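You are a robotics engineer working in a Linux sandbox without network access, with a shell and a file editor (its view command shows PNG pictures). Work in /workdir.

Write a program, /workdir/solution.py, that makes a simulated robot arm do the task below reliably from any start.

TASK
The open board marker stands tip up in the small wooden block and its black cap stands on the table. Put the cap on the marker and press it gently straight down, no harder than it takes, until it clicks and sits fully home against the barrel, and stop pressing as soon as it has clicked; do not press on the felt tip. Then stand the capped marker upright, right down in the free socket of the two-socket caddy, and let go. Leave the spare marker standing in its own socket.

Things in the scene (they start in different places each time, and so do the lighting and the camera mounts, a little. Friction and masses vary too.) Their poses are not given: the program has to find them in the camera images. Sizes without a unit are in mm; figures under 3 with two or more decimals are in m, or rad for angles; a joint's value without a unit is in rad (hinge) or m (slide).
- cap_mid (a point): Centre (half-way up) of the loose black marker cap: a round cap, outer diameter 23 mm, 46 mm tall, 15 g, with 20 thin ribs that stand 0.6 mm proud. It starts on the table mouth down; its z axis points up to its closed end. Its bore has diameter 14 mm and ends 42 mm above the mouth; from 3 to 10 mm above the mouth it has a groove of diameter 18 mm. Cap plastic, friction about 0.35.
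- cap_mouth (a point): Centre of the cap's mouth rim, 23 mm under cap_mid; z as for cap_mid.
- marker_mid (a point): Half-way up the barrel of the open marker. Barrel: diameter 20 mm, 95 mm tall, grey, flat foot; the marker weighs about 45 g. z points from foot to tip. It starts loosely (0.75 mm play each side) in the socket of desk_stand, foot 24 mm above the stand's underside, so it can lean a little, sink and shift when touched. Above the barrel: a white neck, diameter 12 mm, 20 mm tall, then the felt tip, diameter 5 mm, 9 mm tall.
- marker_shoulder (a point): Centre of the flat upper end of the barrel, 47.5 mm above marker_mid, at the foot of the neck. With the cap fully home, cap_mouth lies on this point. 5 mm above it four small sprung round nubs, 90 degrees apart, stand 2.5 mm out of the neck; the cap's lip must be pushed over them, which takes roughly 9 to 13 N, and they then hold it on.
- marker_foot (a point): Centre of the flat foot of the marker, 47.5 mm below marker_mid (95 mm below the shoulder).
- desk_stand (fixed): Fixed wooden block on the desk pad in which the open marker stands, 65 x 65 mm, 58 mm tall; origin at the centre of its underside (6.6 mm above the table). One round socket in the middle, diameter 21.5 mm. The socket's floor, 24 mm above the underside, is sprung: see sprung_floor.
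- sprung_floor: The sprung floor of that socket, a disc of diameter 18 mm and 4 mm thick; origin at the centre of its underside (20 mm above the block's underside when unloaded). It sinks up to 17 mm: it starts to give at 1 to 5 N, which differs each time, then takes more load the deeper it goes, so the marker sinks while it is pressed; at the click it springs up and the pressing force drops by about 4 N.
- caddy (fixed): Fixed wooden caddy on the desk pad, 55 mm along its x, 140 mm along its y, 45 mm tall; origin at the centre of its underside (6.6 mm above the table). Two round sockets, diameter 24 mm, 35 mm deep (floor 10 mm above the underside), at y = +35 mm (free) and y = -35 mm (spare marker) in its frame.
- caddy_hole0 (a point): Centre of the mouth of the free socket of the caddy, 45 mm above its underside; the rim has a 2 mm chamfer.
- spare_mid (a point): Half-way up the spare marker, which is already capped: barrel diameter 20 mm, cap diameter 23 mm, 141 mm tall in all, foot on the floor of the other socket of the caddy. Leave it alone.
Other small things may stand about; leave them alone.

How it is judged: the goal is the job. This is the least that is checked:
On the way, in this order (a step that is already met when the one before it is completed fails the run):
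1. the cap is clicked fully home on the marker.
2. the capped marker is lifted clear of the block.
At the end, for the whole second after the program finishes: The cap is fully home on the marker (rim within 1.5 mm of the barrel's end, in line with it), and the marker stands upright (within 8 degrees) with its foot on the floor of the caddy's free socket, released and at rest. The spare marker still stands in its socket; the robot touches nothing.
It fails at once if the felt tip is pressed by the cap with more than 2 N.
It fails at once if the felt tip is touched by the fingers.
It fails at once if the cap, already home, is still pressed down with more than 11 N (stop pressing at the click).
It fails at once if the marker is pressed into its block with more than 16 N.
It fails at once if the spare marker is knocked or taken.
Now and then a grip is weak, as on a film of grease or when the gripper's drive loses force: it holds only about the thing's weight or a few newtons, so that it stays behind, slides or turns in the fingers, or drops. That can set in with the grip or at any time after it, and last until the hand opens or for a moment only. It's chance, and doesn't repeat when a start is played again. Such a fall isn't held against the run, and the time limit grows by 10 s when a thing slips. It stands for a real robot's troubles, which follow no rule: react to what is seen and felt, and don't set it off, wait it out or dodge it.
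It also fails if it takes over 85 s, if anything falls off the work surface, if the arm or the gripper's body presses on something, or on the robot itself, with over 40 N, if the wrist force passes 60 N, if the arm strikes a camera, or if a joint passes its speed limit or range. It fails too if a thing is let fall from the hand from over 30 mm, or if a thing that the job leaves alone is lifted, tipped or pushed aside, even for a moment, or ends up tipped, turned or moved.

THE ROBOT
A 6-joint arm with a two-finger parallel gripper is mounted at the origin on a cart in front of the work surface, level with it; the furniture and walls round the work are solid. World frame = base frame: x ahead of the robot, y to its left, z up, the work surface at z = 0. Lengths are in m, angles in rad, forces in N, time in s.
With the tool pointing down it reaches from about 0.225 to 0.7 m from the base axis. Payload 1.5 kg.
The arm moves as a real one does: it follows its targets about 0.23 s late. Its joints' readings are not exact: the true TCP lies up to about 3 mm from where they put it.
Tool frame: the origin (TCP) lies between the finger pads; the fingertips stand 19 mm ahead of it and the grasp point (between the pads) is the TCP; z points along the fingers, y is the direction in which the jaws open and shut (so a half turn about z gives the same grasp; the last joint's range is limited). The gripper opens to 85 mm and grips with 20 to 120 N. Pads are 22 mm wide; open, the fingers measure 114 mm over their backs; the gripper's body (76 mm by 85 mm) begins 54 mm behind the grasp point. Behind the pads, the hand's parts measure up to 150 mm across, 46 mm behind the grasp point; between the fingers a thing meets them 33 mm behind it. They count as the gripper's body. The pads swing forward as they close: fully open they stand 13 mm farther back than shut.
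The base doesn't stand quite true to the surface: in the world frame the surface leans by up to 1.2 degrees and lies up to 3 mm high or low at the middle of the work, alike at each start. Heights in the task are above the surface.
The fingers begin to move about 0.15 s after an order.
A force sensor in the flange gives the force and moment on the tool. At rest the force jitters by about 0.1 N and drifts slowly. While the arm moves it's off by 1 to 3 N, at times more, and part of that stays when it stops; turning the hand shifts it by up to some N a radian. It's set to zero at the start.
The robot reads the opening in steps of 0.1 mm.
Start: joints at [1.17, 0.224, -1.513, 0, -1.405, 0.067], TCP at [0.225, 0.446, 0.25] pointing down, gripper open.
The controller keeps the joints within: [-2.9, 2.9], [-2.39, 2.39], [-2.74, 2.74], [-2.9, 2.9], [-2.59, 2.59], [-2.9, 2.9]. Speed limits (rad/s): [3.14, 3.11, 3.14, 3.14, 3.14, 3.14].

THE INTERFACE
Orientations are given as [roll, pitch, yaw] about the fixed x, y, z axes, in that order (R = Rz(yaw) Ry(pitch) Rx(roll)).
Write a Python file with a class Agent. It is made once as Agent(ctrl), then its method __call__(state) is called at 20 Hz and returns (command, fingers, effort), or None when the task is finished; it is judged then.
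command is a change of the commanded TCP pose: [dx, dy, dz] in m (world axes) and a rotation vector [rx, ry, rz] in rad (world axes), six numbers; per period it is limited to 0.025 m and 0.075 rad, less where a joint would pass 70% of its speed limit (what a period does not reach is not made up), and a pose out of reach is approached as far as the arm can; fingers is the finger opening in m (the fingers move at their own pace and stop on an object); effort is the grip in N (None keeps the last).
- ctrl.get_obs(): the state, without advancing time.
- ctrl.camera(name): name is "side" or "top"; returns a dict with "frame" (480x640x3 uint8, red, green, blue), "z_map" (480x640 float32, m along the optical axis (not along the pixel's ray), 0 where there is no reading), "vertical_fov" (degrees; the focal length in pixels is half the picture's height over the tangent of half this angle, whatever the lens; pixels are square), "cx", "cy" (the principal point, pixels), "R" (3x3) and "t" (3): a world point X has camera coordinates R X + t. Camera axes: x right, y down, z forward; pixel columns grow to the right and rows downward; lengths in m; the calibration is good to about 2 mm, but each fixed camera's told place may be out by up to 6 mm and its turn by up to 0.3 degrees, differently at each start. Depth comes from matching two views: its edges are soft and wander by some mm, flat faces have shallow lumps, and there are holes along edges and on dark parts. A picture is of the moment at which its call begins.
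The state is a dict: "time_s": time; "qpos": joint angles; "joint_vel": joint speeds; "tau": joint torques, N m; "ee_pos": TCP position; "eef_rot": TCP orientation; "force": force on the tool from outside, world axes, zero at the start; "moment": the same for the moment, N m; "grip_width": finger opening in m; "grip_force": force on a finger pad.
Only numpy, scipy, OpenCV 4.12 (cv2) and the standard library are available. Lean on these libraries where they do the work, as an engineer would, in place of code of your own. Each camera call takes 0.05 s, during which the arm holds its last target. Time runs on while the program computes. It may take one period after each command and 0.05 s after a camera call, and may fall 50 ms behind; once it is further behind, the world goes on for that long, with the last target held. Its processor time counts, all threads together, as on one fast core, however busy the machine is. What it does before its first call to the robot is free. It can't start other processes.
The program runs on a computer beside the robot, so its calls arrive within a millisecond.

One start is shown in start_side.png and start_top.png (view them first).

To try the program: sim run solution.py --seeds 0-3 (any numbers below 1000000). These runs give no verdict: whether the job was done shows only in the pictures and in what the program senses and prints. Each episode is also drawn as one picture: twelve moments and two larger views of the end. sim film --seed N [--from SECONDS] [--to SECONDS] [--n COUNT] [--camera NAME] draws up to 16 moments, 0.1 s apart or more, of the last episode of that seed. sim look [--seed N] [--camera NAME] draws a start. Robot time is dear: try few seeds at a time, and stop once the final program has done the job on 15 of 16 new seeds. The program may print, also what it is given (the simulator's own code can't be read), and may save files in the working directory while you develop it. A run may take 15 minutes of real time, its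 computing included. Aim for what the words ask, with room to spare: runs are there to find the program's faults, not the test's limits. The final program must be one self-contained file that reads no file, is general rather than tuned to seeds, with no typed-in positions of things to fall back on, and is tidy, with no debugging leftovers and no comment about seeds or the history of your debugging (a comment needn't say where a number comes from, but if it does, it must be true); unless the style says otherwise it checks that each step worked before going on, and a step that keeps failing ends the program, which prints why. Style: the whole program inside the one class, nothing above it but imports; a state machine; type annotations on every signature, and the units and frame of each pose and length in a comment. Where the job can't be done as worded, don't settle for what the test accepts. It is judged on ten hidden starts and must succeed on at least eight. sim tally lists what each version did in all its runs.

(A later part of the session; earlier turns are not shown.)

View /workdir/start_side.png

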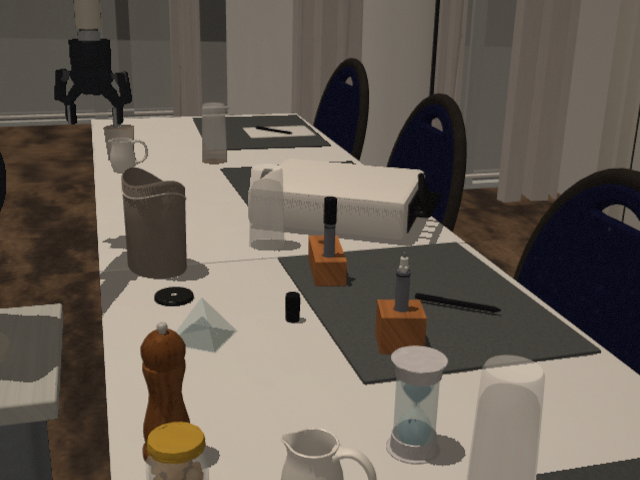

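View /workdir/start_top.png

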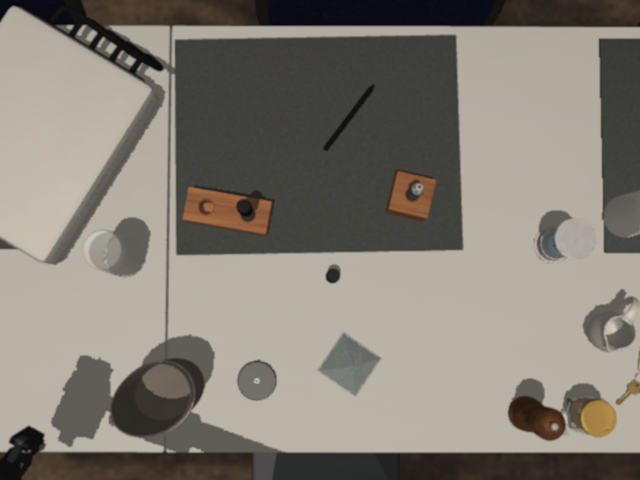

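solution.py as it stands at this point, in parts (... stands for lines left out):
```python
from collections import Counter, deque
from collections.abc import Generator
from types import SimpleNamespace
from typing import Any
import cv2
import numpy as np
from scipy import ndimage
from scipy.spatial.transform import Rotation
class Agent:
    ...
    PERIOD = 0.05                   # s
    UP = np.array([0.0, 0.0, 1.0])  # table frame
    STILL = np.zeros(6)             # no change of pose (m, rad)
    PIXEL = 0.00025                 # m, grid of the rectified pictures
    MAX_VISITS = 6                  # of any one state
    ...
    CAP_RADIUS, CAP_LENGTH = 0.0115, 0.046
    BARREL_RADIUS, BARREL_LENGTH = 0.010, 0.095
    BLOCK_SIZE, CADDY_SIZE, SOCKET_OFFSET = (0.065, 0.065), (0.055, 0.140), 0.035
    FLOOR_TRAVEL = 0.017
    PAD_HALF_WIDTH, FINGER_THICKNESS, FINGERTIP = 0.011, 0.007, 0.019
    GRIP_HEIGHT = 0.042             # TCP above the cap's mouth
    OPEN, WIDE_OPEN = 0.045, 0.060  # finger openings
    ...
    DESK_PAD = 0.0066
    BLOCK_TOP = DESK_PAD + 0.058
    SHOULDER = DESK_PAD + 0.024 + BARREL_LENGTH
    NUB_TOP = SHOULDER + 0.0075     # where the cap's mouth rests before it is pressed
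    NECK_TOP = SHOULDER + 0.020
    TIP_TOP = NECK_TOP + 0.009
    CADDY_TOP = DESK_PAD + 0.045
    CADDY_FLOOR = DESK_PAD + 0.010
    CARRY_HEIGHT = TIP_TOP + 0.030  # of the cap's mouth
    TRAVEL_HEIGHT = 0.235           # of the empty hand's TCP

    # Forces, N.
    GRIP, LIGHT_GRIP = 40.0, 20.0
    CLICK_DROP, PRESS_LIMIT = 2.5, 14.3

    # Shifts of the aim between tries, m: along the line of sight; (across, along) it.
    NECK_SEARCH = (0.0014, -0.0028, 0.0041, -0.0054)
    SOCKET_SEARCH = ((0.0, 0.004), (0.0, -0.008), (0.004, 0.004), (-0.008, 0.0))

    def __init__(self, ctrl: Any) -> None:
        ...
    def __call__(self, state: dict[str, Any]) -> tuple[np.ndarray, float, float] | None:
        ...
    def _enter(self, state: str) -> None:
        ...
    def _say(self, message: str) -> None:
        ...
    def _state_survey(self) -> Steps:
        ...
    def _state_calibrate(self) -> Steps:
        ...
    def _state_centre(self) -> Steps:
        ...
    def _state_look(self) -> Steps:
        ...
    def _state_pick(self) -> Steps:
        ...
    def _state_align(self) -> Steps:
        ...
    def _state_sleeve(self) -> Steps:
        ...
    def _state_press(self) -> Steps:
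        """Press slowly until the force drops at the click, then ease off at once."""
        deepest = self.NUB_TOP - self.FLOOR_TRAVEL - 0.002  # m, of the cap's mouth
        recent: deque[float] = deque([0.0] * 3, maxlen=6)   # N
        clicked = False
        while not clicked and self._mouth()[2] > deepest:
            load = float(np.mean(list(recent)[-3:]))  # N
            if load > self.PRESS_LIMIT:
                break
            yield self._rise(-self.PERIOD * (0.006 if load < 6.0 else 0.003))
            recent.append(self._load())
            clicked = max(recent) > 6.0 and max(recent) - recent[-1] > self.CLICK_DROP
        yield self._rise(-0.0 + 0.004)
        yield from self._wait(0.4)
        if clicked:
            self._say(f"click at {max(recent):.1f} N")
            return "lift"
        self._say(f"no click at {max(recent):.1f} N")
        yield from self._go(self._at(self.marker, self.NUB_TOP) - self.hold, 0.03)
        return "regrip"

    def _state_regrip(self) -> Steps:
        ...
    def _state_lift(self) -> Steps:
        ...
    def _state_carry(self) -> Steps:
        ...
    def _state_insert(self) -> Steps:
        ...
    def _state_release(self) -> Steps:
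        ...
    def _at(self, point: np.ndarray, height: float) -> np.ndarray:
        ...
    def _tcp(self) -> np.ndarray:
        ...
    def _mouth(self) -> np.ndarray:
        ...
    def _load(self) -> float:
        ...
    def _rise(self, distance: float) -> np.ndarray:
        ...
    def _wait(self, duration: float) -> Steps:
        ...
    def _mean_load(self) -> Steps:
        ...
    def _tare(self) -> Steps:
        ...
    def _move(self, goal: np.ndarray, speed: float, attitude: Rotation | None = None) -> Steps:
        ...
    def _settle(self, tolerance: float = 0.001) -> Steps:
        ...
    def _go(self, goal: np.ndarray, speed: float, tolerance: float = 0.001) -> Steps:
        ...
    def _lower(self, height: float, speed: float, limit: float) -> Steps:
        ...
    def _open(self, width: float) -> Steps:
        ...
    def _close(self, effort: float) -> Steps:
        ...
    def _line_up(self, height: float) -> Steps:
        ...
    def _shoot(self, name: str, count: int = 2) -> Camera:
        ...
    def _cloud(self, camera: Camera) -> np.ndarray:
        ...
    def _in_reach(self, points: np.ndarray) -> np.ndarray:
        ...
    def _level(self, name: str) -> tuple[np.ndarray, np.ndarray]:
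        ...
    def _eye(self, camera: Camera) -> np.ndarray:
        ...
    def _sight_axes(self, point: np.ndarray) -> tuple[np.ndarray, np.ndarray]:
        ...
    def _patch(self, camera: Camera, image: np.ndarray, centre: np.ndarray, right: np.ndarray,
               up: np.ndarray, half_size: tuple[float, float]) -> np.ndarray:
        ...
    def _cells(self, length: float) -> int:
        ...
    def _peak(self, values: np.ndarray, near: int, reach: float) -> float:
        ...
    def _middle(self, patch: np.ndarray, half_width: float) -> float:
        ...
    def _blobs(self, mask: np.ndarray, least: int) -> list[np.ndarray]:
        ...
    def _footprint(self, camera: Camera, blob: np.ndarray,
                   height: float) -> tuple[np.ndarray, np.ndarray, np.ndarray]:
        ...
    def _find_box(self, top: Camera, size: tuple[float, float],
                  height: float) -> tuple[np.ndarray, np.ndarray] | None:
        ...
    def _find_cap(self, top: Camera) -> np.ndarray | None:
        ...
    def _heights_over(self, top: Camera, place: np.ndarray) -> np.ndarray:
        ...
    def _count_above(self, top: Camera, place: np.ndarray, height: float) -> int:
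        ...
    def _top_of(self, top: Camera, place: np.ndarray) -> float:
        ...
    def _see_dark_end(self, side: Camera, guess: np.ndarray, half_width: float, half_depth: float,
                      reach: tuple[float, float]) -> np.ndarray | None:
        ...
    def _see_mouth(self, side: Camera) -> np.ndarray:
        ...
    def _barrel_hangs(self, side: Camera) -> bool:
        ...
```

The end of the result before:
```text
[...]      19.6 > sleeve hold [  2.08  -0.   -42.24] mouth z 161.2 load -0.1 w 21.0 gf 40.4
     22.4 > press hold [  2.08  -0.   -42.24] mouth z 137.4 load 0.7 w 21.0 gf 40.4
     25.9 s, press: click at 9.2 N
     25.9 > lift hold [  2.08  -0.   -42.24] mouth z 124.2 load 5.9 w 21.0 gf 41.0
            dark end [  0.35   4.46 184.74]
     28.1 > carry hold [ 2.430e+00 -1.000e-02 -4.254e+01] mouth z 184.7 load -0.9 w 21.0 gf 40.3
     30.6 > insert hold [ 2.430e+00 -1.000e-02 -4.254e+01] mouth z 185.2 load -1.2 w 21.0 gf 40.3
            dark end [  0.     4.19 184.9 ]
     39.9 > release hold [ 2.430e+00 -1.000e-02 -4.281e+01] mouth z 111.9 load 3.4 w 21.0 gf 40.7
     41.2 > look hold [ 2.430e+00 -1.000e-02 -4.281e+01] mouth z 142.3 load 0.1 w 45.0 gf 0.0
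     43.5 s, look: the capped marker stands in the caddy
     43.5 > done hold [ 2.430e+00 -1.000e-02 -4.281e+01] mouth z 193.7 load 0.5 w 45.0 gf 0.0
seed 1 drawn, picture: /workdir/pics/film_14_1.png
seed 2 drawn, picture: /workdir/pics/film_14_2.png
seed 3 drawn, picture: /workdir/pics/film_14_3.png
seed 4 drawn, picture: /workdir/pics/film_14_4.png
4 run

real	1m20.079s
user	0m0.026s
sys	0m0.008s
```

```bash
cd /workdir; cat > pl.py <<'E'
import pickle,sys,cv2,numpy as np
rows=[]
for id in sys.argv[1:]:
    L=pickle.load(open(f'data/{id}/log.pkl','rb')); t=np.array([l[0] for l in L]); T=max(t[-1],1); W=1800; im=np.full((400,W,3),255,np.uint8)
    t0=min([l[0] for l in L if l[1]=='pick']+[T-1])
    X=lambda t:((t-t0)/(T-t0)*(W-40)+30).astype(int)
    for f in range(-2,17,2): y=int(340-f*20); cv2.line(im,(30,y),(W,y),(220,)*3); cv2.putText(im,str(f),(2,y+4),0,.4,(0,0,0))
    for s in range(int(t0)+1,int(T),2): cv2.putText(im,str(s),(int(X(np.array(s))),395),0,.4,(0,0,0))
    def P(v,c): cv2.polylines(im,[np.c_[X(t),340-np.array(v)*20].astype(np.int32)],False,c,1,cv2.LINE_AA)
    F=np.array([l[5] for l in L]); k=np.argmax([l[1]=='sleeve' for l in L]); F=F-F[k:k+4].mean(0)
    P(F[:,0],(0,170,0)); P(F[:,1],(200,200,0)); P([(l[2][2]-100)/6 for l in L],(200,0,0)); P([l[7]/4 for l in L],(200,0,200)); P([l[4] for l in L],(0,0,255))
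    for i in range(1,len(L)):
        if L[i][1]!=L[i-1][1]: x=int(X(t[i])); cv2.line(im,(x,0),(x,380),(150,)*3); cv2.putText(im,L[i][1],(x+2,12),0,.45,(0,0,0))
    cv2.putText(im,id,(40,30),0,.6,(0,0,0)); rows.append(im)
cv2.imwrite('pics/pl.png',np.vstack(rows))
E
python3 pl.py 1519 3357 2863 5550; python3 -c "
import pickle,numpy as np
np.set_printoptions(precision=2,suppress=True)
for l in pickle.load(open('data/1519/log.pkl','rb')):
    if 6.3<l[0]<9.3: print(round(l[0],2),l[2],l[5],round(l[6],1),round(l[7],1))"
```

View /workdir/pics/pl.png

View /workdir/pics/film_14_1.png

```text
6.35 [475.92 -53.39   1.91] [-8.14  0.93 -0.66] 60.0 0.0
6.4 [476.07 -53.41   1.41] [-8.05  1.25  0.22] 60.0 0.0
6.45 [476.21 -53.43   1.17] [-7.67  1.21 -0.07] 60.0 0.0
6.5 [476.31 -53.45   1.04] [-7.34  0.92 -0.1 ] 60.0 0.0
6.55 [476.35 -53.45   0.95] [-7.17  1.33 -0.  ] 60.0 0.0
6.6 [476.37 -53.45   0.87] [-7.05  1.33 -0.15] 60.0 0.0
6.65 [476.37 -53.46   0.82] [-7.15  1.32  0.02] 60.0 0.0
6.7 [476.35 -53.46   0.75] [-7.33  1.1   0.12] 60.0 0.0
6.75 [476.33 -53.46   0.71] [-7.11  1.32  0.08] 60.0 0.0
6.8 [476.32 -53.46   0.67] [-7.16  1.31 -0.31] 54.1 0.0
6.85 [476.32 -53.46   0.65] [-7.13  1.39 -0.01] 46.8 0.0
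6.9 [476.31 -53.45   0.63] [-7.17  1.35 -0.07] 39.3 0.0
6.95 [476.3  -53.46   0.61] [-7.13  1.37  0.01] 31.8 0.0
7.0 [476.3  -53.46   0.61] [-7.04  1.14  0.23] 24.3 0.0
7.05 [476.38 -53.46   0.68] [-6.61  1.16  4.38] 22.5 20.6
7.1 [476.37 -53.47   0.68] [-6.9   1.16  4.92] 22.5 20.6
7.15 [476.37 -53.46   0.68] [-6.88  1.21  5.08] 22.5 20.6
7.2 [476.38 -53.46   0.68] [-6.99  1.11  5.02] 22.5 20.6
7.25 [476.33 -53.46   0.63] [-6.81  1.05  0.07] 21.7 16.7
7.3 [476.31 -53.45   0.62] [-6.97  0.92 -0.2 ] 22.0 6.4
7.35 [476.31 -53.46   0.61] [-7.17  0.79  0.16] 22.8 0.7
7.4 [476.3  -53.46   0.61] [-6.91  0.9   0.15] 22.9 0.4
7.45 [476.3  -53.45   0.61] [-7.09  0.9   0.09] 22.9 0.4
7.5 [476.3  -53.46   0.6 ] [-7.3   1.09  0.26] 22.9 0.4
7.55 [476.3  -53.46   0.61] [-7.22  0.95  0.18] 28.8 0.0
7.6 [476.3  -53.46   0.61] [-7.14  1.08  0.28] 36.2 0.0
7.65 [476.3  -53.46   0.6 ] [-7.15  0.96  0.21] 43.5 0.0
7.7 [476.31 -53.46   0.61] [-7.08  0.86  0.15] 44.9 0.0
7.75 [476.3  -53.46   0.61] [-7.16  0.77  0.3 ] 45.0 0.0
7.8 [476.3  -53.45   0.6 ] [-7.25  0.97  0.45] 45.0 0.0
7.85 [476.3  -53.46   0.61] [-7.22  1.08  0.34] 50.9 0.0
7.9 [476.3  -53.46   0.61] [-7.14  0.95  0.23] 58.2 0.0
7.95 [476.29 -53.46   0.6 ] [-7.1   0.85  0.15] 59.9 0.0
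8.0 [476.3  -53.46   0.6 ] [-7.08  0.97  0.38] 60.0 0.0
8.05 [476.3  -53.46   0.61] [-7.07  1.04  0.28] 60.0 0.0
8.1 [476.3  -53.46   0.61] [-7.08  0.8   0.38] 60.0 0.0
8.15 [476.3  -53.46   0.61] [-7.11  0.93  0.38] 60.0 0.0
8.2 [476.3  -53.46   0.6 ] [-6.96  0.97  0.21] 60.0 0.0
8.25 [476.3  -53.46   0.6 ] [-7.06  0.74  0.24] 60.0 0.0
8.3 [476.3  -53.46   0.61] [-7.1   0.71  0.31] 54.1 0.0
8.35 [476.3  -53.46   0.6 ] [-7.08  0.66  0.25] 46.8 0.0
8.4 [476.3  -53.45   0.6 ] [-6.95  0.74  0.32] 39.3 0.0
8.45 [476.3  -53.45   0.6 ] [-7.    0.85  0.16] 31.8 0.0
8.5 [476.29 -53.45   0.6 ] [-6.82  0.8   0.36] 24.3 0.0
8.55 [476.38 -53.47   0.67] [-6.48  0.91  3.63] 21.6 22.9
8.6 [476.37 -53.47   0.66] [-6.56  0.87  3.55] 21.6 22.9
8.65 [476.37 -53.47   0.67] [-6.52  0.76  3.58] 21.6 22.9
8.7 [476.37 -53.47   0.66] [-6.64  0.81  3.71] 21.6 22.9
8.75 [476.37 -53.47   0.66] [-6.46  0.71  3.76] 21.6 22.9
8.8 [476.37 -53.47   0.67] [-6.7   0.76  3.48] 21.6 22.9
8.85 [476.37 -53.47   0.66] [-6.48  0.85  3.6 ] 21.6 22.9
8.9 [476.37 -53.46   0.66] [-6.48  0.82  3.89] 21.6 22.9
8.95 [476.37 -53.47   0.66] [-6.49  0.76  3.68] 21.6 22.9
9.0 [476.37 -53.47   0.66] [-6.5   0.66  3.83] 21.6 22.9
9.05 [476.34 -53.46   0.64] [-6.48  0.55  0.7 ] 27.5 0.0
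9.1 [476.32 -53.46   0.62] [-6.86  0.39  0.47] 34.8 0.0
9.15 [476.31 -53.46   0.61] [-6.71  0.36  0.66] 42.2 0.0
9.2 [476.3  -53.45   0.61] [-6.93  0.4   0.44] 44.9 0.0
9.25 [476.3  -53.45   0.61] [-6.79  0.5   0.42] 45.0 0.0
```

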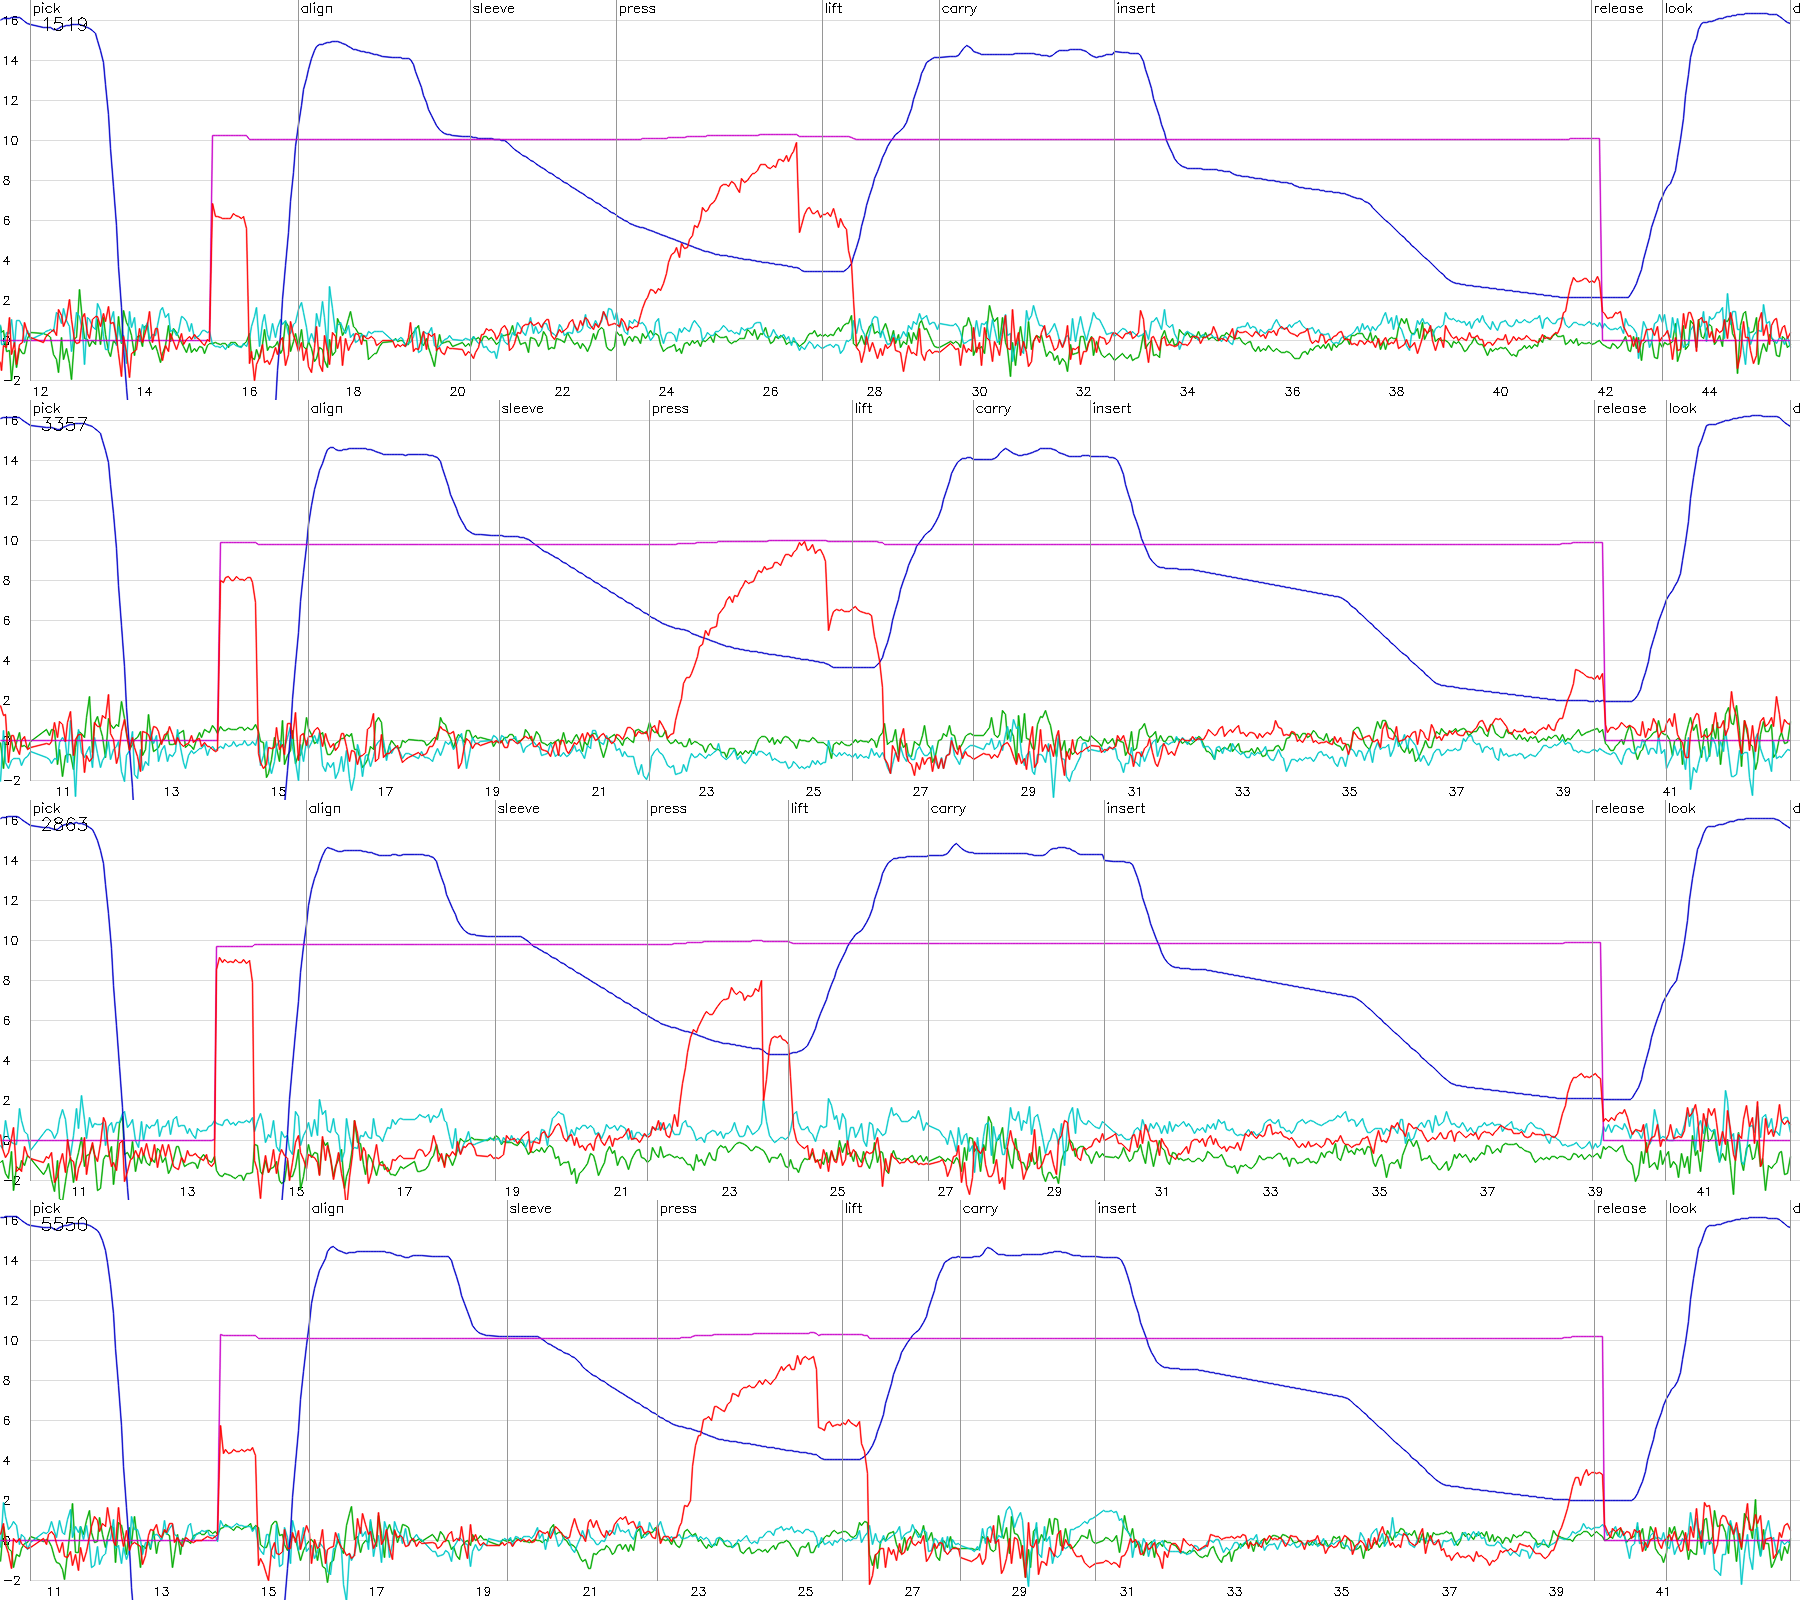

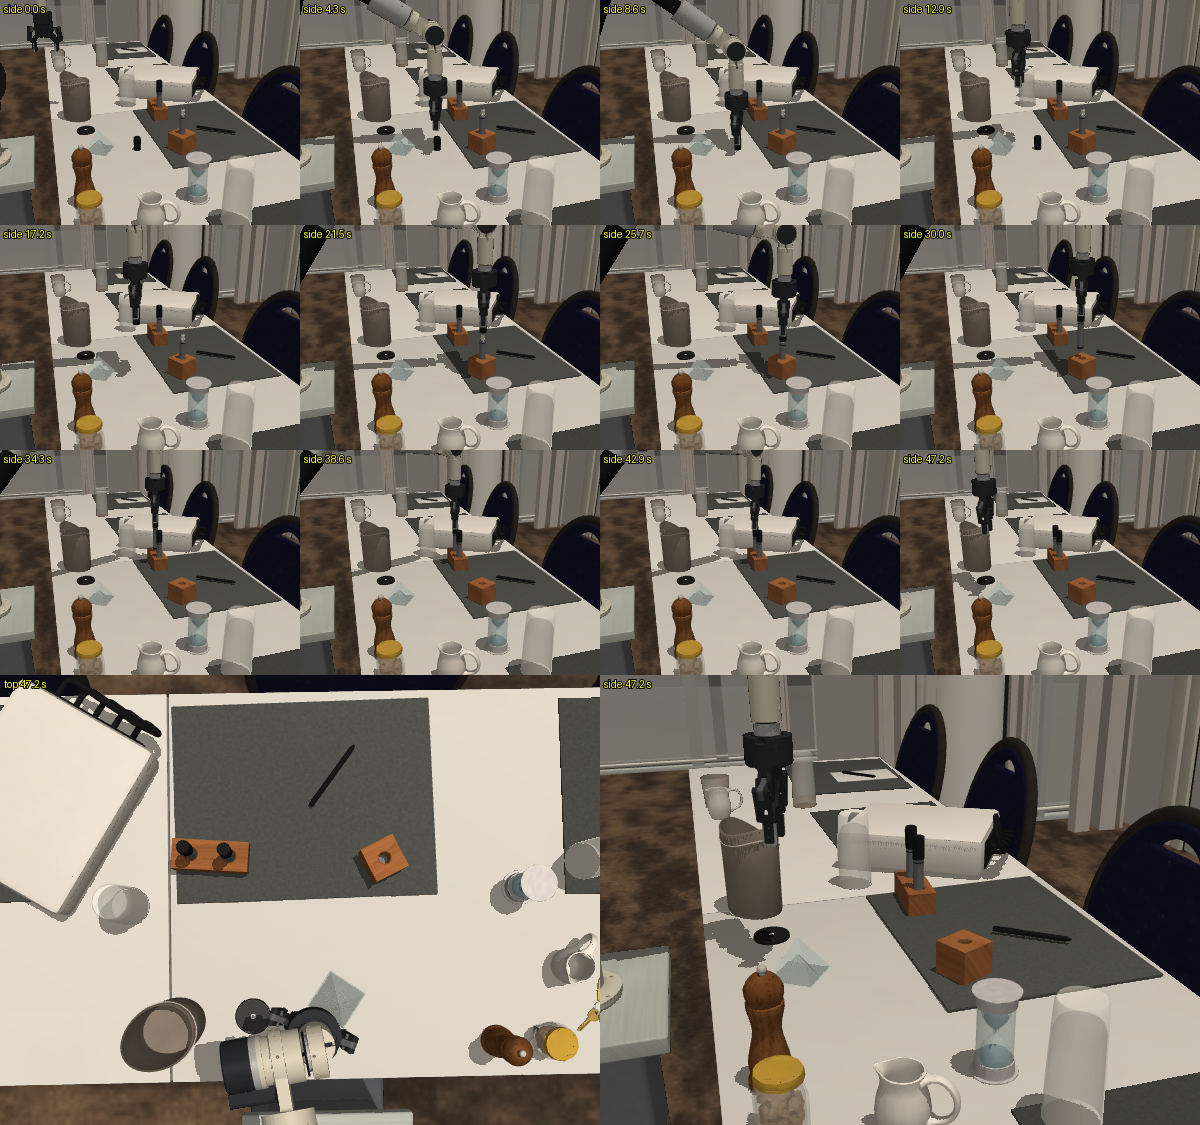

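```bash
cd /workdir; python3 - <<'E'
s=open('solution.py').read()
s=s.replace("CLICK_DROP, PRESS_LIMIT = 2.5, 14.3","CLICK_DROP, PRESS_LIMIT = 2.0, 14.3")
s=s.replace("""        yield self._rise(-0.0 + 0.004)
        yield from self._wait(0.4)""","""        yield self._rise(0.009)
        yield from self._wait(0.4)""")
open('solution.py','w').write(s)
E
cat solution.py dev_tail.py > dev.py; time sim run dev.py --seeds 5-16 > out1.txt; grep -E "^seed|peaks|ID| s, |Error|Trace" out1.txt | grep -v drawn
```

```text
seed 5: ran (45.78 s, 0.13 s of it while the program computed)
  peaks (forces smoothed over 0.04 s; joint_speed as a share of its limit): {'wrist_N': 8.94, 'joint_speed': 0.38}
    ID 4303
     25.4 s, press: click at 8.1 N
     44.3 s, look: the capped marker stands in the caddy
seed 6: ran (45.42 s, 0.07 s of it while the program computed)
  peaks (forces smoothed over 0.04 s; joint_speed as a share of its limit): {'wrist_N': 7.56, 'joint_speed': 0.36}
    ID 3144
      7.2 s, centre: the jaws did not close on the cap
     25.5 s, press: click at 7.5 N
     43.9 s, look: the capped marker stands in the caddy
seed 7: ran (52.03 s, 0.12 s of it while the program computed)
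  peaks (forces smoothed over 0.04 s; joint_speed as a share of its limit): {'wrist_N': 9.27, 'joint_speed': 0.34}
    ID 9585
     14.4 s, pick: no firm grip on the cap
     32.7 s, press: click at 9.6 N
     50.5 s, look: the capped marker stands in the caddy
seed 8: ran (44.7 s, 0.05 s of it while the program computed)
  peaks (forces smoothed over 0.04 s; joint_speed as a share of its limit): {'wrist_N': 9.33, 'joint_speed': 0.35}
    ID 0988
     25.4 s, press: click at 9.6 N
     43.2 s, look: the capped marker stands in the caddy
seed 9: ran (53.91 s, 0.06 s of it while the program computed)
  peaks (forces smoothed over 0.04 s; joint_speed as a share of its limit): {'wrist_N': 12.63, 'joint_speed': 0.35}
    ID 7406
     14.5 s, pick: no firm grip on the cap
     34.0 s, press: click at 12.0 N
     52.4 s, look: the capped marker stands in the caddy
seed 10: ran (44.57 s, 0.07 s of it while the program computed)
  peaks (forces smoothed over 0.04 s; joint_speed as a share of its limit): {'wrist_N': 7.99, 'joint_speed': 0.32}
    ID 1249
     25.0 s, press: click at 8.5 N
     43.1 s, look: the capped marker stands in the caddy
seed 11: ran (48.97 s, 0.07 s of it while the program computed)
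  peaks (forces smoothed over 0.04 s; joint_speed as a share of its limit): {'wrist_N': 10.3, 'joint_speed': 0.31}
    ID 2580
     25.9 s, press: click at 10.1 N
     33.6 s, insert: the marker's foot has caught on the caddy
     47.5 s, look: the capped marker stands in the caddy
seed 12: ran (74.48 s, 0.07 s of it while the program computed)
  peaks (forces smoothed over 0.04 s; joint_speed as a share of its limit): {'wrist_N': 9.72, 'joint_speed': 0.34}
    ID 6822
      7.9 s, centre: the jaws did not close on the cap
     16.2 s, pick: no firm grip on the cap
     23.3 s, pick: no firm grip on the cap
     41.3 s, press: click at 10.4 N
     50.5 s, insert: the marker's foot has caught on the caddy
     55.4 s, insert: the marker's foot has caught on the caddy
     59.7 s, insert: the marker's foot has caught on the caddy
     73.0 s, look: the capped marker stands in the caddy
seed 13: ran (44.41 s, 0.06 s of it while the program computed)
  peaks (forces smoothed over 0.04 s; joint_speed as a share of its limit): {'wrist_N': 9.97, 'joint_speed': 0.38}
    ID 5452
     24.6 s, press: click at 8.5 N
     42.9 s, look: the capped marker stands in the caddy
seed 14: ran (46.06 s, 0.06 s of it while the program computed)
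  peaks (forces smoothed over 0.04 s; joint_speed as a share of its limit): {'wrist_N': 10.4, 'joint_speed': 0.35}
    ID 4339
     26.5 s, press: click at 10.0 N
     44.6 s, look: the capped marker stands in the caddy
seed 15: ran (46.19 s, 0.09 s of it while the program computed)
  peaks (forces smoothed over 0.04 s; joint_speed as a share of its limit): {'wrist_N': 11.33, 'joint_speed': 0.33}
    ID 7988
     26.4 s, press: click at 11.1 N
     44.7 s, look: the capped marker stands in the caddy
seed 16: ran (43.43 s, 0.07 s of it while the program computed)
  peaks (forces smoothed over 0.04 s; joint_speed as a share of its limit): {'wrist_N': 7.22, 'joint_speed': 0.33}
    ID 8410
     24.4 s, press: click at 8.0 N
     41.9 s, look: the capped marker stands in the caddy

real	4m44.753s
user	0m0.030s
sys	0m0.004s
```

```bash
cd /workdir; awk '/^seed (11|12|7):/{p=1} /^seed (13|8):/{p=0} p' out1.txt; grep -E "> (release|carry)" out1.txt; python3 pl.py 2580 6822 7406 4303;  python3 -c "
import pickle,numpy as np
np.set_printoptions(precision=2,suppress=True)
for id,a,b in (('6822',15.3,16.3),('6822',22.4,23.3),('9585',13.6,14.5),('7406',13.7,14.5),('3144',6.4,7.3),('6822',7.1,8)):
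  print(id,[(round(l[6],1),round(l[7],1)) for l in pickle.load(open(f'data/{id}/log.pkl','rb')) if a<l[0]<b])"
```

View /workdir/pics/pl.png

```text
seed 7: ran (52.03 s, 0.12 s of it while the program computed)
  peaks (forces smoothed over 0.04 s; joint_speed as a share of its limit): {'wrist_N': 9.27, 'joint_speed': 0.34}
  printed:
      0.0 > survey hold [  0.   0. -42.] mouth z 207.7 load 0.0 w 85.4 gf 0.0
    ID 9585
            dark end [-7.27  2.77  2.77]
      0.0 > calibrate hold [  0.   0. -42.] mouth z 203.7 load 0.0 w 85.4 gf 0.0
            dark end [-3.48 -0.64 71.17]
      4.4 > centre hold [  0.   0. -42.] mouth z 48.2 load 0.3 w 0.0 gf 0.0
      7.7 > look hold [  0.   0. -42.] mouth z 0.5 load 1.0 w 44.9 gf 0.0
     10.5 > pick hold [  0.   0. -42.] mouth z 194.4 load -0.3 w 45.0 gf 0.0
     14.4 s, pick: no firm grip on the cap
     14.7 > look hold [  0.   0. -42.] mouth z 0.6 load 0.6 w 43.5 gf 0.0
     17.5 > pick hold [  0.   0. -42.] mouth z 194.4 load -0.7 w 45.0 gf 0.0
     22.7 > align hold [  0.   0. -42.] mouth z 165.0 load -0.0 w 21.0 gf 40.3
            dark end [1.1000e-01 4.9300e+00 1.8533e+02]
            dark end [ -0.19   5.06 161.64]
     26.0 > sleeve hold [ -0.08  -0.   -41.94] mouth z 161.3 load 0.8 w 21.0 gf 40.3
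     28.8 > press hold [ -0.08  -0.   -41.94] mouth z 137.4 load -0.9 w 21.0 gf 40.3
     32.7 s, press: click at 9.6 N
     32.7 > lift hold [ -0.08  -0.   -41.94] mouth z 121.0 load 4.9 w 21.0 gf 41.0
            dark end [ -0.     4.82 184.55]
     34.8 > carry hold [ -0.08  -0.   -42.18] mouth z 184.5 load -1.4 w 21.0 gf 40.3
     37.7 > insert hold [ -0.08  -0.   -42.18] mouth z 185.6 load -1.9 w 21.0 gf 40.3
            dark end [ -1.22   5.39 186.13]
     46.7 > release hold [ -0.08  -0.   -41.61] mouth z 112.6 load 3.2 w 21.0 gf 40.8
     48.1 > look hold [ -0.08  -0.   -41.61] mouth z 142.9 load -0.1 w 45.0 gf 0.0
     50.5 s, look: the capped marker stands in the caddy
     50.5 > done hold [ -0.08  -0.   -41.61] mouth z 194.9 load 0.8 w 45.0 gf 0.0
seed 11: ran (48.97 s, 0.07 s of it while the program computed)
  peaks (forces smoothed over 0.04 s; joint_speed as a share of its limit): {'wrist_N': 10.3, 'joint_speed': 0.31}
  printed:
      0.0 > survey hold [  0.   0. -42.] mouth z 207.7 load 0.0 w 85.4 gf 0.0
    ID 2580
            dark end [6.24 1.92 1.92]
      0.0 > calibrate hold [  0.   0. -42.] mouth z 198.7 load 0.0 w 85.4 gf 0.0
            dark end [-5.08  2.78 74.59]
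      4.2 > centre hold [  0.   0. -42.] mouth z 51.6 load 1.1 w 0.0 gf 0.0
      7.5 > look hold [  0.   0. -42.] mouth z 0.5 load 0.8 w 44.9 gf 0.0
     10.2 > pick hold [  0.   0. -42.] mouth z 194.5 load 1.5 w 45.0 gf 0.0
     15.2 > align hold [  0.   0. -42.] mouth z 164.7 load -0.4 w 21.3 gf 39.1
            dark end [1.4000e-01 5.5100e+00 1.8589e+02]
            dark end [ -0.53   5.9  161.89]
     18.8 > sleeve hold [ -0.39   0.   -41.1 ] mouth z 160.7 load 0.2 w 21.3 gf 39.1
     21.6 > press hold [ -0.39   0.   -41.1 ] mouth z 137.4 load 0.3 w 21.3 gf 39.1
     25.9 s, press: click at 10.1 N
     25.9 > lift hold [ -0.39   0.   -41.1 ] mouth z 121.3 load 6.4 w 21.3 gf 39.3
            dark end [  0.38   6.   184.92]
     28.0 > carry hold [-1.0e-02  0.0e+00 -4.1e+01] mouth z 184.9 load -0.8 w 21.3 gf 39.1
     30.1 > insert hold [-1.0e-02  0.0e+00 -4.1e+01] mouth z 185.2 load -0.4 w 21.3 gf 39.1
            dark end [  0.83   6.03 185.23]
     33.6 s, insert: the marker's foot has caught on the caddy
     34.8 > insert hold [-1.000e-02  4.000e+00 -4.097e+01] mouth z 161.9 load -0.7 w 21.3 gf 39.1
            dark end [  0.92   4.77 160.6 ]
     44.0 > release hold [-1.000e-02  4.000e+00 -4.223e+01] mouth z 112.1 load 3.4 w 21.3 gf 39.4
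     45.3 > look hold [-1.000e-02  4.000e+00 -4.223e+01] mouth z 142.6 load 0.7 w 45.0 gf 0.0
     47.5 s, look: the capped marker stands in the caddy
     47.5 > done hold [-1.000e-02  4.000e+00 -4.223e+01] mouth z 194.4 load 1.3 w 45.0 gf 0.0
seed 12: ran (74.48 s, 0.07 s of it while the program computed)
  peaks (forces smoothed over 0.04 s; joint_speed as a share of its limit): {'wrist_N': 9.72, 'joint_speed': 0.34}
  printed:
      0.0 > survey hold [  0.   0. -42.] mouth z 207.7 load 0.0 w 85.4 gf 0.0
    ID 6822
            dark end [-6.13  2.16  2.16]
      0.0 > calibrate hold [  0.   0. -42.] mouth z 201.4 load 0.0 w 85.4 gf 0.0
            dark end [-6.    1.74 73.54]
      4.7 > centre hold [  0.   0. -42.] mouth z 50.5 load -0.4 w 0.0 gf 0.0
      7.9 s, centre: the jaws did not close on the cap
      7.9 > centre hold [  0.   0. -42.] mouth z 0.6 load 0.9 w 43.4 gf 0.0
      9.4 > look hold [  0.   0. -42.] mouth z 0.4 load 0.5 w 44.9 gf 0.0
     12.3 > pick hold [  0.   0. -42.] mouth z 194.3 load 0.3 w 45.0 gf 0.0
     16.2 s, pick: no firm grip on the cap
     16.5 > look hold [  0.   0. -42.] mouth z 0.6 load 0.3 w 43.5 gf 0.0
     19.4 > pick hold [  0.   0. -42.] mouth z 194.3 load 0.4 w 45.0 gf 0.0
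     23.3 s, pick: no firm grip on the cap
     23.7 > look hold [  0.   0. -42.] mouth z 0.6 load -0.3 w 44.9 gf 0.0
     26.5 > pick hold [  0.   0. -42.] mouth z 194.3 load 0.0 w 45.0 gf 0.0
     31.7 > align hold [  0.   0. -42.] mouth z 164.9 load -0.1 w 21.2 gf 40.2
            dark end [ -0.57   5.14 185.55]
            dark end [5.000e-02 4.940e+00 1.613e+02]
     35.0 > sleeve hold [ -0.51  -0.   -42.06] mouth z 161.0 load -0.3 w 21.2 gf 40.2
     37.8 > press hold [ -0.51  -0.   -42.06] mouth z 137.4 load 0.8 w 21.2 gf 40.2
     41.3 s, press: click at 10.4 N
     41.3 > lift hold [ -0.51  -0.   -42.06] mouth z 124.8 load 6.3 w 21.2 gf 40.8
            dark end [ -0.27   5.57 185.45]
     43.3 > carry hold [ -0.79  -0.   -41.43] mouth z 185.4 load -1.2 w 21.2 gf 40.1
     46.9 > insert hold [ -0.79  -0.   -41.43] mouth z 185.5 load -0.2 w 21.2 gf 40.2
            dark end [ -2.1    5.62 185.56]
     50.5 s, insert: the marker's foot has caught on the caddy
     51.7 > insert hold [ -0.79   4.   -41.38] mouth z 161.8 load -0.5 w 21.2 gf 40.2
            dark end [ -2.43   4.91 161.09]
     55.4 s, insert: the marker's foot has caught on the caddy
     56.6 > insert hold [ -0.79  -4.   -42.09] mouth z 161.8 load 0.6 w 21.2 gf 40.2
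            dark end [ -1.97   6.5  163.39]
     59.7 s, insert: the marker's foot has caught on the caddy
     61.0 > insert hold [  3.21  -0.   -40.5 ] mouth z 161.9 load -0.8 w 21.2 gf 40.1
            dark end [ -5.92   6.07 161.46]
     69.2 > release hold [  3.21  -0.   -40.93] mouth z 113.3 load 3.8 w 21.2 gf 40.6
     70.6 > look hold [  3.21  -0.   -40.93] mouth z 143.6 load 0.5 w 45.0 gf 0.0
     73.0 s, look: the capped marker stands in the caddy
     73.0 > done hold [  3.21  -0.   -40.93] mouth z 196.0 load 0.7 w 45.0 gf 0.0
     27.5 > carry hold [  0.38   0.   -42.32] mouth z 185.3 load -1.4 w 21.2 gf 39.2
     40.4 > release hold [  0.38   0.   -42.24] mouth z 111.6 load 3.5 w 21.2 gf 39.5
     27.6 > carry hold [ -0.34   0.   -41.9 ] mouth z 184.3 load -1.3 w 21.0 gf 40.2
     40.2 > release hold [ -0.34   0.   -41.5 ] mouth z 112.3 load 3.3 w 21.0 gf 40.6
     34.8 > carry hold [ -0.08  -0.   -42.18] mouth z 184.5 load -1.4 w 21.0 gf 40.3
     46.7 > release hold [ -0.08  -0.   -41.61] mouth z 112.6 load 3.2 w 21.0 gf 40.8
     28.2 > carry hold [  0.07  -0.   -42.36] mouth z 184.4 load -0.6 w 21.6 gf 39.2
     39.5 > release hold [  0.07  -0.   -41.73] mouth z 112.9 load 3.5 w 21.6 gf 39.5
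     36.2 > carry hold [ -0.13  -0.   -42.19] mouth z 185.0 load -1.6 w 21.0 gf 40.1
     48.6 > release hold [ -0.13  -0.   -42.78] mouth z 111.2 load 3.5 w 21.0 gf 40.5
     27.1 > carry hold [  0.74   0.   -41.95] mouth z 184.7 load -1.2 w 21.4 gf 39.3
     39.5 > release hold [  0.74   0.   -42.8 ] mouth z 112.0 load 3.6 w 21.4 gf 39.6
     28.0 > carry hold [-1.0e-02  0.0e+00 -4.1e+01] mouth z 184.9 load -0.8 w 21.3 gf 39.1
     44.0 > release hold [-1.000e-02  4.000e+00 -4.223e+01] mouth z 112.1 load 3.4 w 21.3 gf 39.4
     43.3 > carry hold [ -0.79  -0.   -41.43] mouth z 185.4 load -1.2 w 21.2 gf 40.1
     69.2 > release hold [  3.21  -0.   -40.93] mouth z 113.3 load 3.8 w 21.2 gf 40.6
     26.6 > carry hold [ -0.6   -0.   -42.85] mouth z 184.7 load -0.8 w 21.7 gf 39.1
     39.0 > release hold [ -0.6   -0.   -42.12] mouth z 112.4 load 3.5 w 21.7 gf 39.5
     28.5 > carry hold [  0.47  -0.   -41.55] mouth z 184.4 load -0.9 w 21.3 gf 39.9
     40.8 > release hold [  0.47  -0.   -42.34] mouth z 111.9 load 3.4 w 21.3 gf 40.2
     28.6 > carry hold [  0.12  -0.   -43.29] mouth z 184.8 load -0.4 w 21.0 gf 40.3
     41.0 > release hold [  0.12  -0.   -43.02] mouth z 112.0 load 3.1 w 21.0 gf 40.6
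     26.4 > carry hold [ -0.62   0.   -40.87] mouth z 185.1 load -1.6 w 21.0 gf 39.5
     38.2 > release hold [ -0.62   0.   -41.51] mouth z 113.3 load 3.3 w 21.0 gf 39.9
6822 [(45.0, 0.0), (45.0, 0.0), (45.0, 0.0), (45.0, 0.0), (45.0, 0.0), (45.0, 0.0), (45.0, 0.0), (39.1, 0.0), (31.8, 0.0), (24.3, 0.0), (21.2, 41.0), (21.2, 40.9), (21.2, 40.9), (21.2, 40.9), (21.2, 40.5), (21.7, 13.4), (22.5, 2.3), (22.9, 0.5), (22.9, 0.5), (22.9, 0.5)]
6822 [(45.0, 0.0), (45.0, 0.0), (45.0, 0.0), (45.0, 0.0), (45.0, 0.0), (45.0, 0.0), (45.0, 0.0), (39.1, 0.0), (31.8, 0.0), (24.3, 0.0), (21.2, 41.0), (21.2, 40.9), (21.2, 40.9), (21.2, 40.9), (21.2, 40.5), (21.7, 13.4), (22.1, 5.0), (22.1, 4.6)]
9585 [(45.0, 0.0), (45.0, 0.0), (45.0, 0.0), (45.0, 0.0), (45.0, 0.0), (39.1, 0.0), (31.8, 0.0), (24.3, 0.0), (21.3, 39.5), (21.3, 39.5), (21.3, 39.5), (21.3, 39.5), (21.0, 42.5), (21.7, 13.5), (22.4, 2.3), (22.9, 0.4), (22.9, 0.4), (22.9, 0.4)]
7406 [(45.0, 0.0), (45.0, 0.0), (45.0, 0.0), (45.0, 0.0), (39.1, 0.0), (31.8, 0.0), (24.3, 0.0), (21.4, 39.2), (21.4, 39.3), (21.4, 39.3), (21.0, 41.9), (21.0, 42.5), (21.8, 11.6), (21.8, 8.8), (21.8, 8.3), (21.8, 8.3)]
3144 [(39.3, 0.0), (31.8, 0.1), (24.3, 0.0), (22.4, 20.6), (22.4, 20.7), (22.4, 20.7), (21.6, 19.5), (21.6, 19.3), (22.1, 4.0), (22.9, 0.5), (22.9, 0.5), (22.9, 0.5), (22.9, 0.5), (28.8, 0.0), (36.2, 0.0), (43.5, 0.0), (44.9, 0.0), (45.0, 0.0)]
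6822 [(39.3, 0.0), (31.8, 0.0), (24.3, 0.0), (22.0, 20.8), (22.0, 20.8), (22.0, 20.8), (22.0, 20.8), (21.6, 23.6), (22.0, 6.7), (22.6, 1.3), (22.6, 1.3), (22.6, 1.3), (22.6, 1.3), (28.5, 0.0), (35.9, 0.0), (43.4, 0.0), (44.9, 0.0), (45.0, 0.0)]
```

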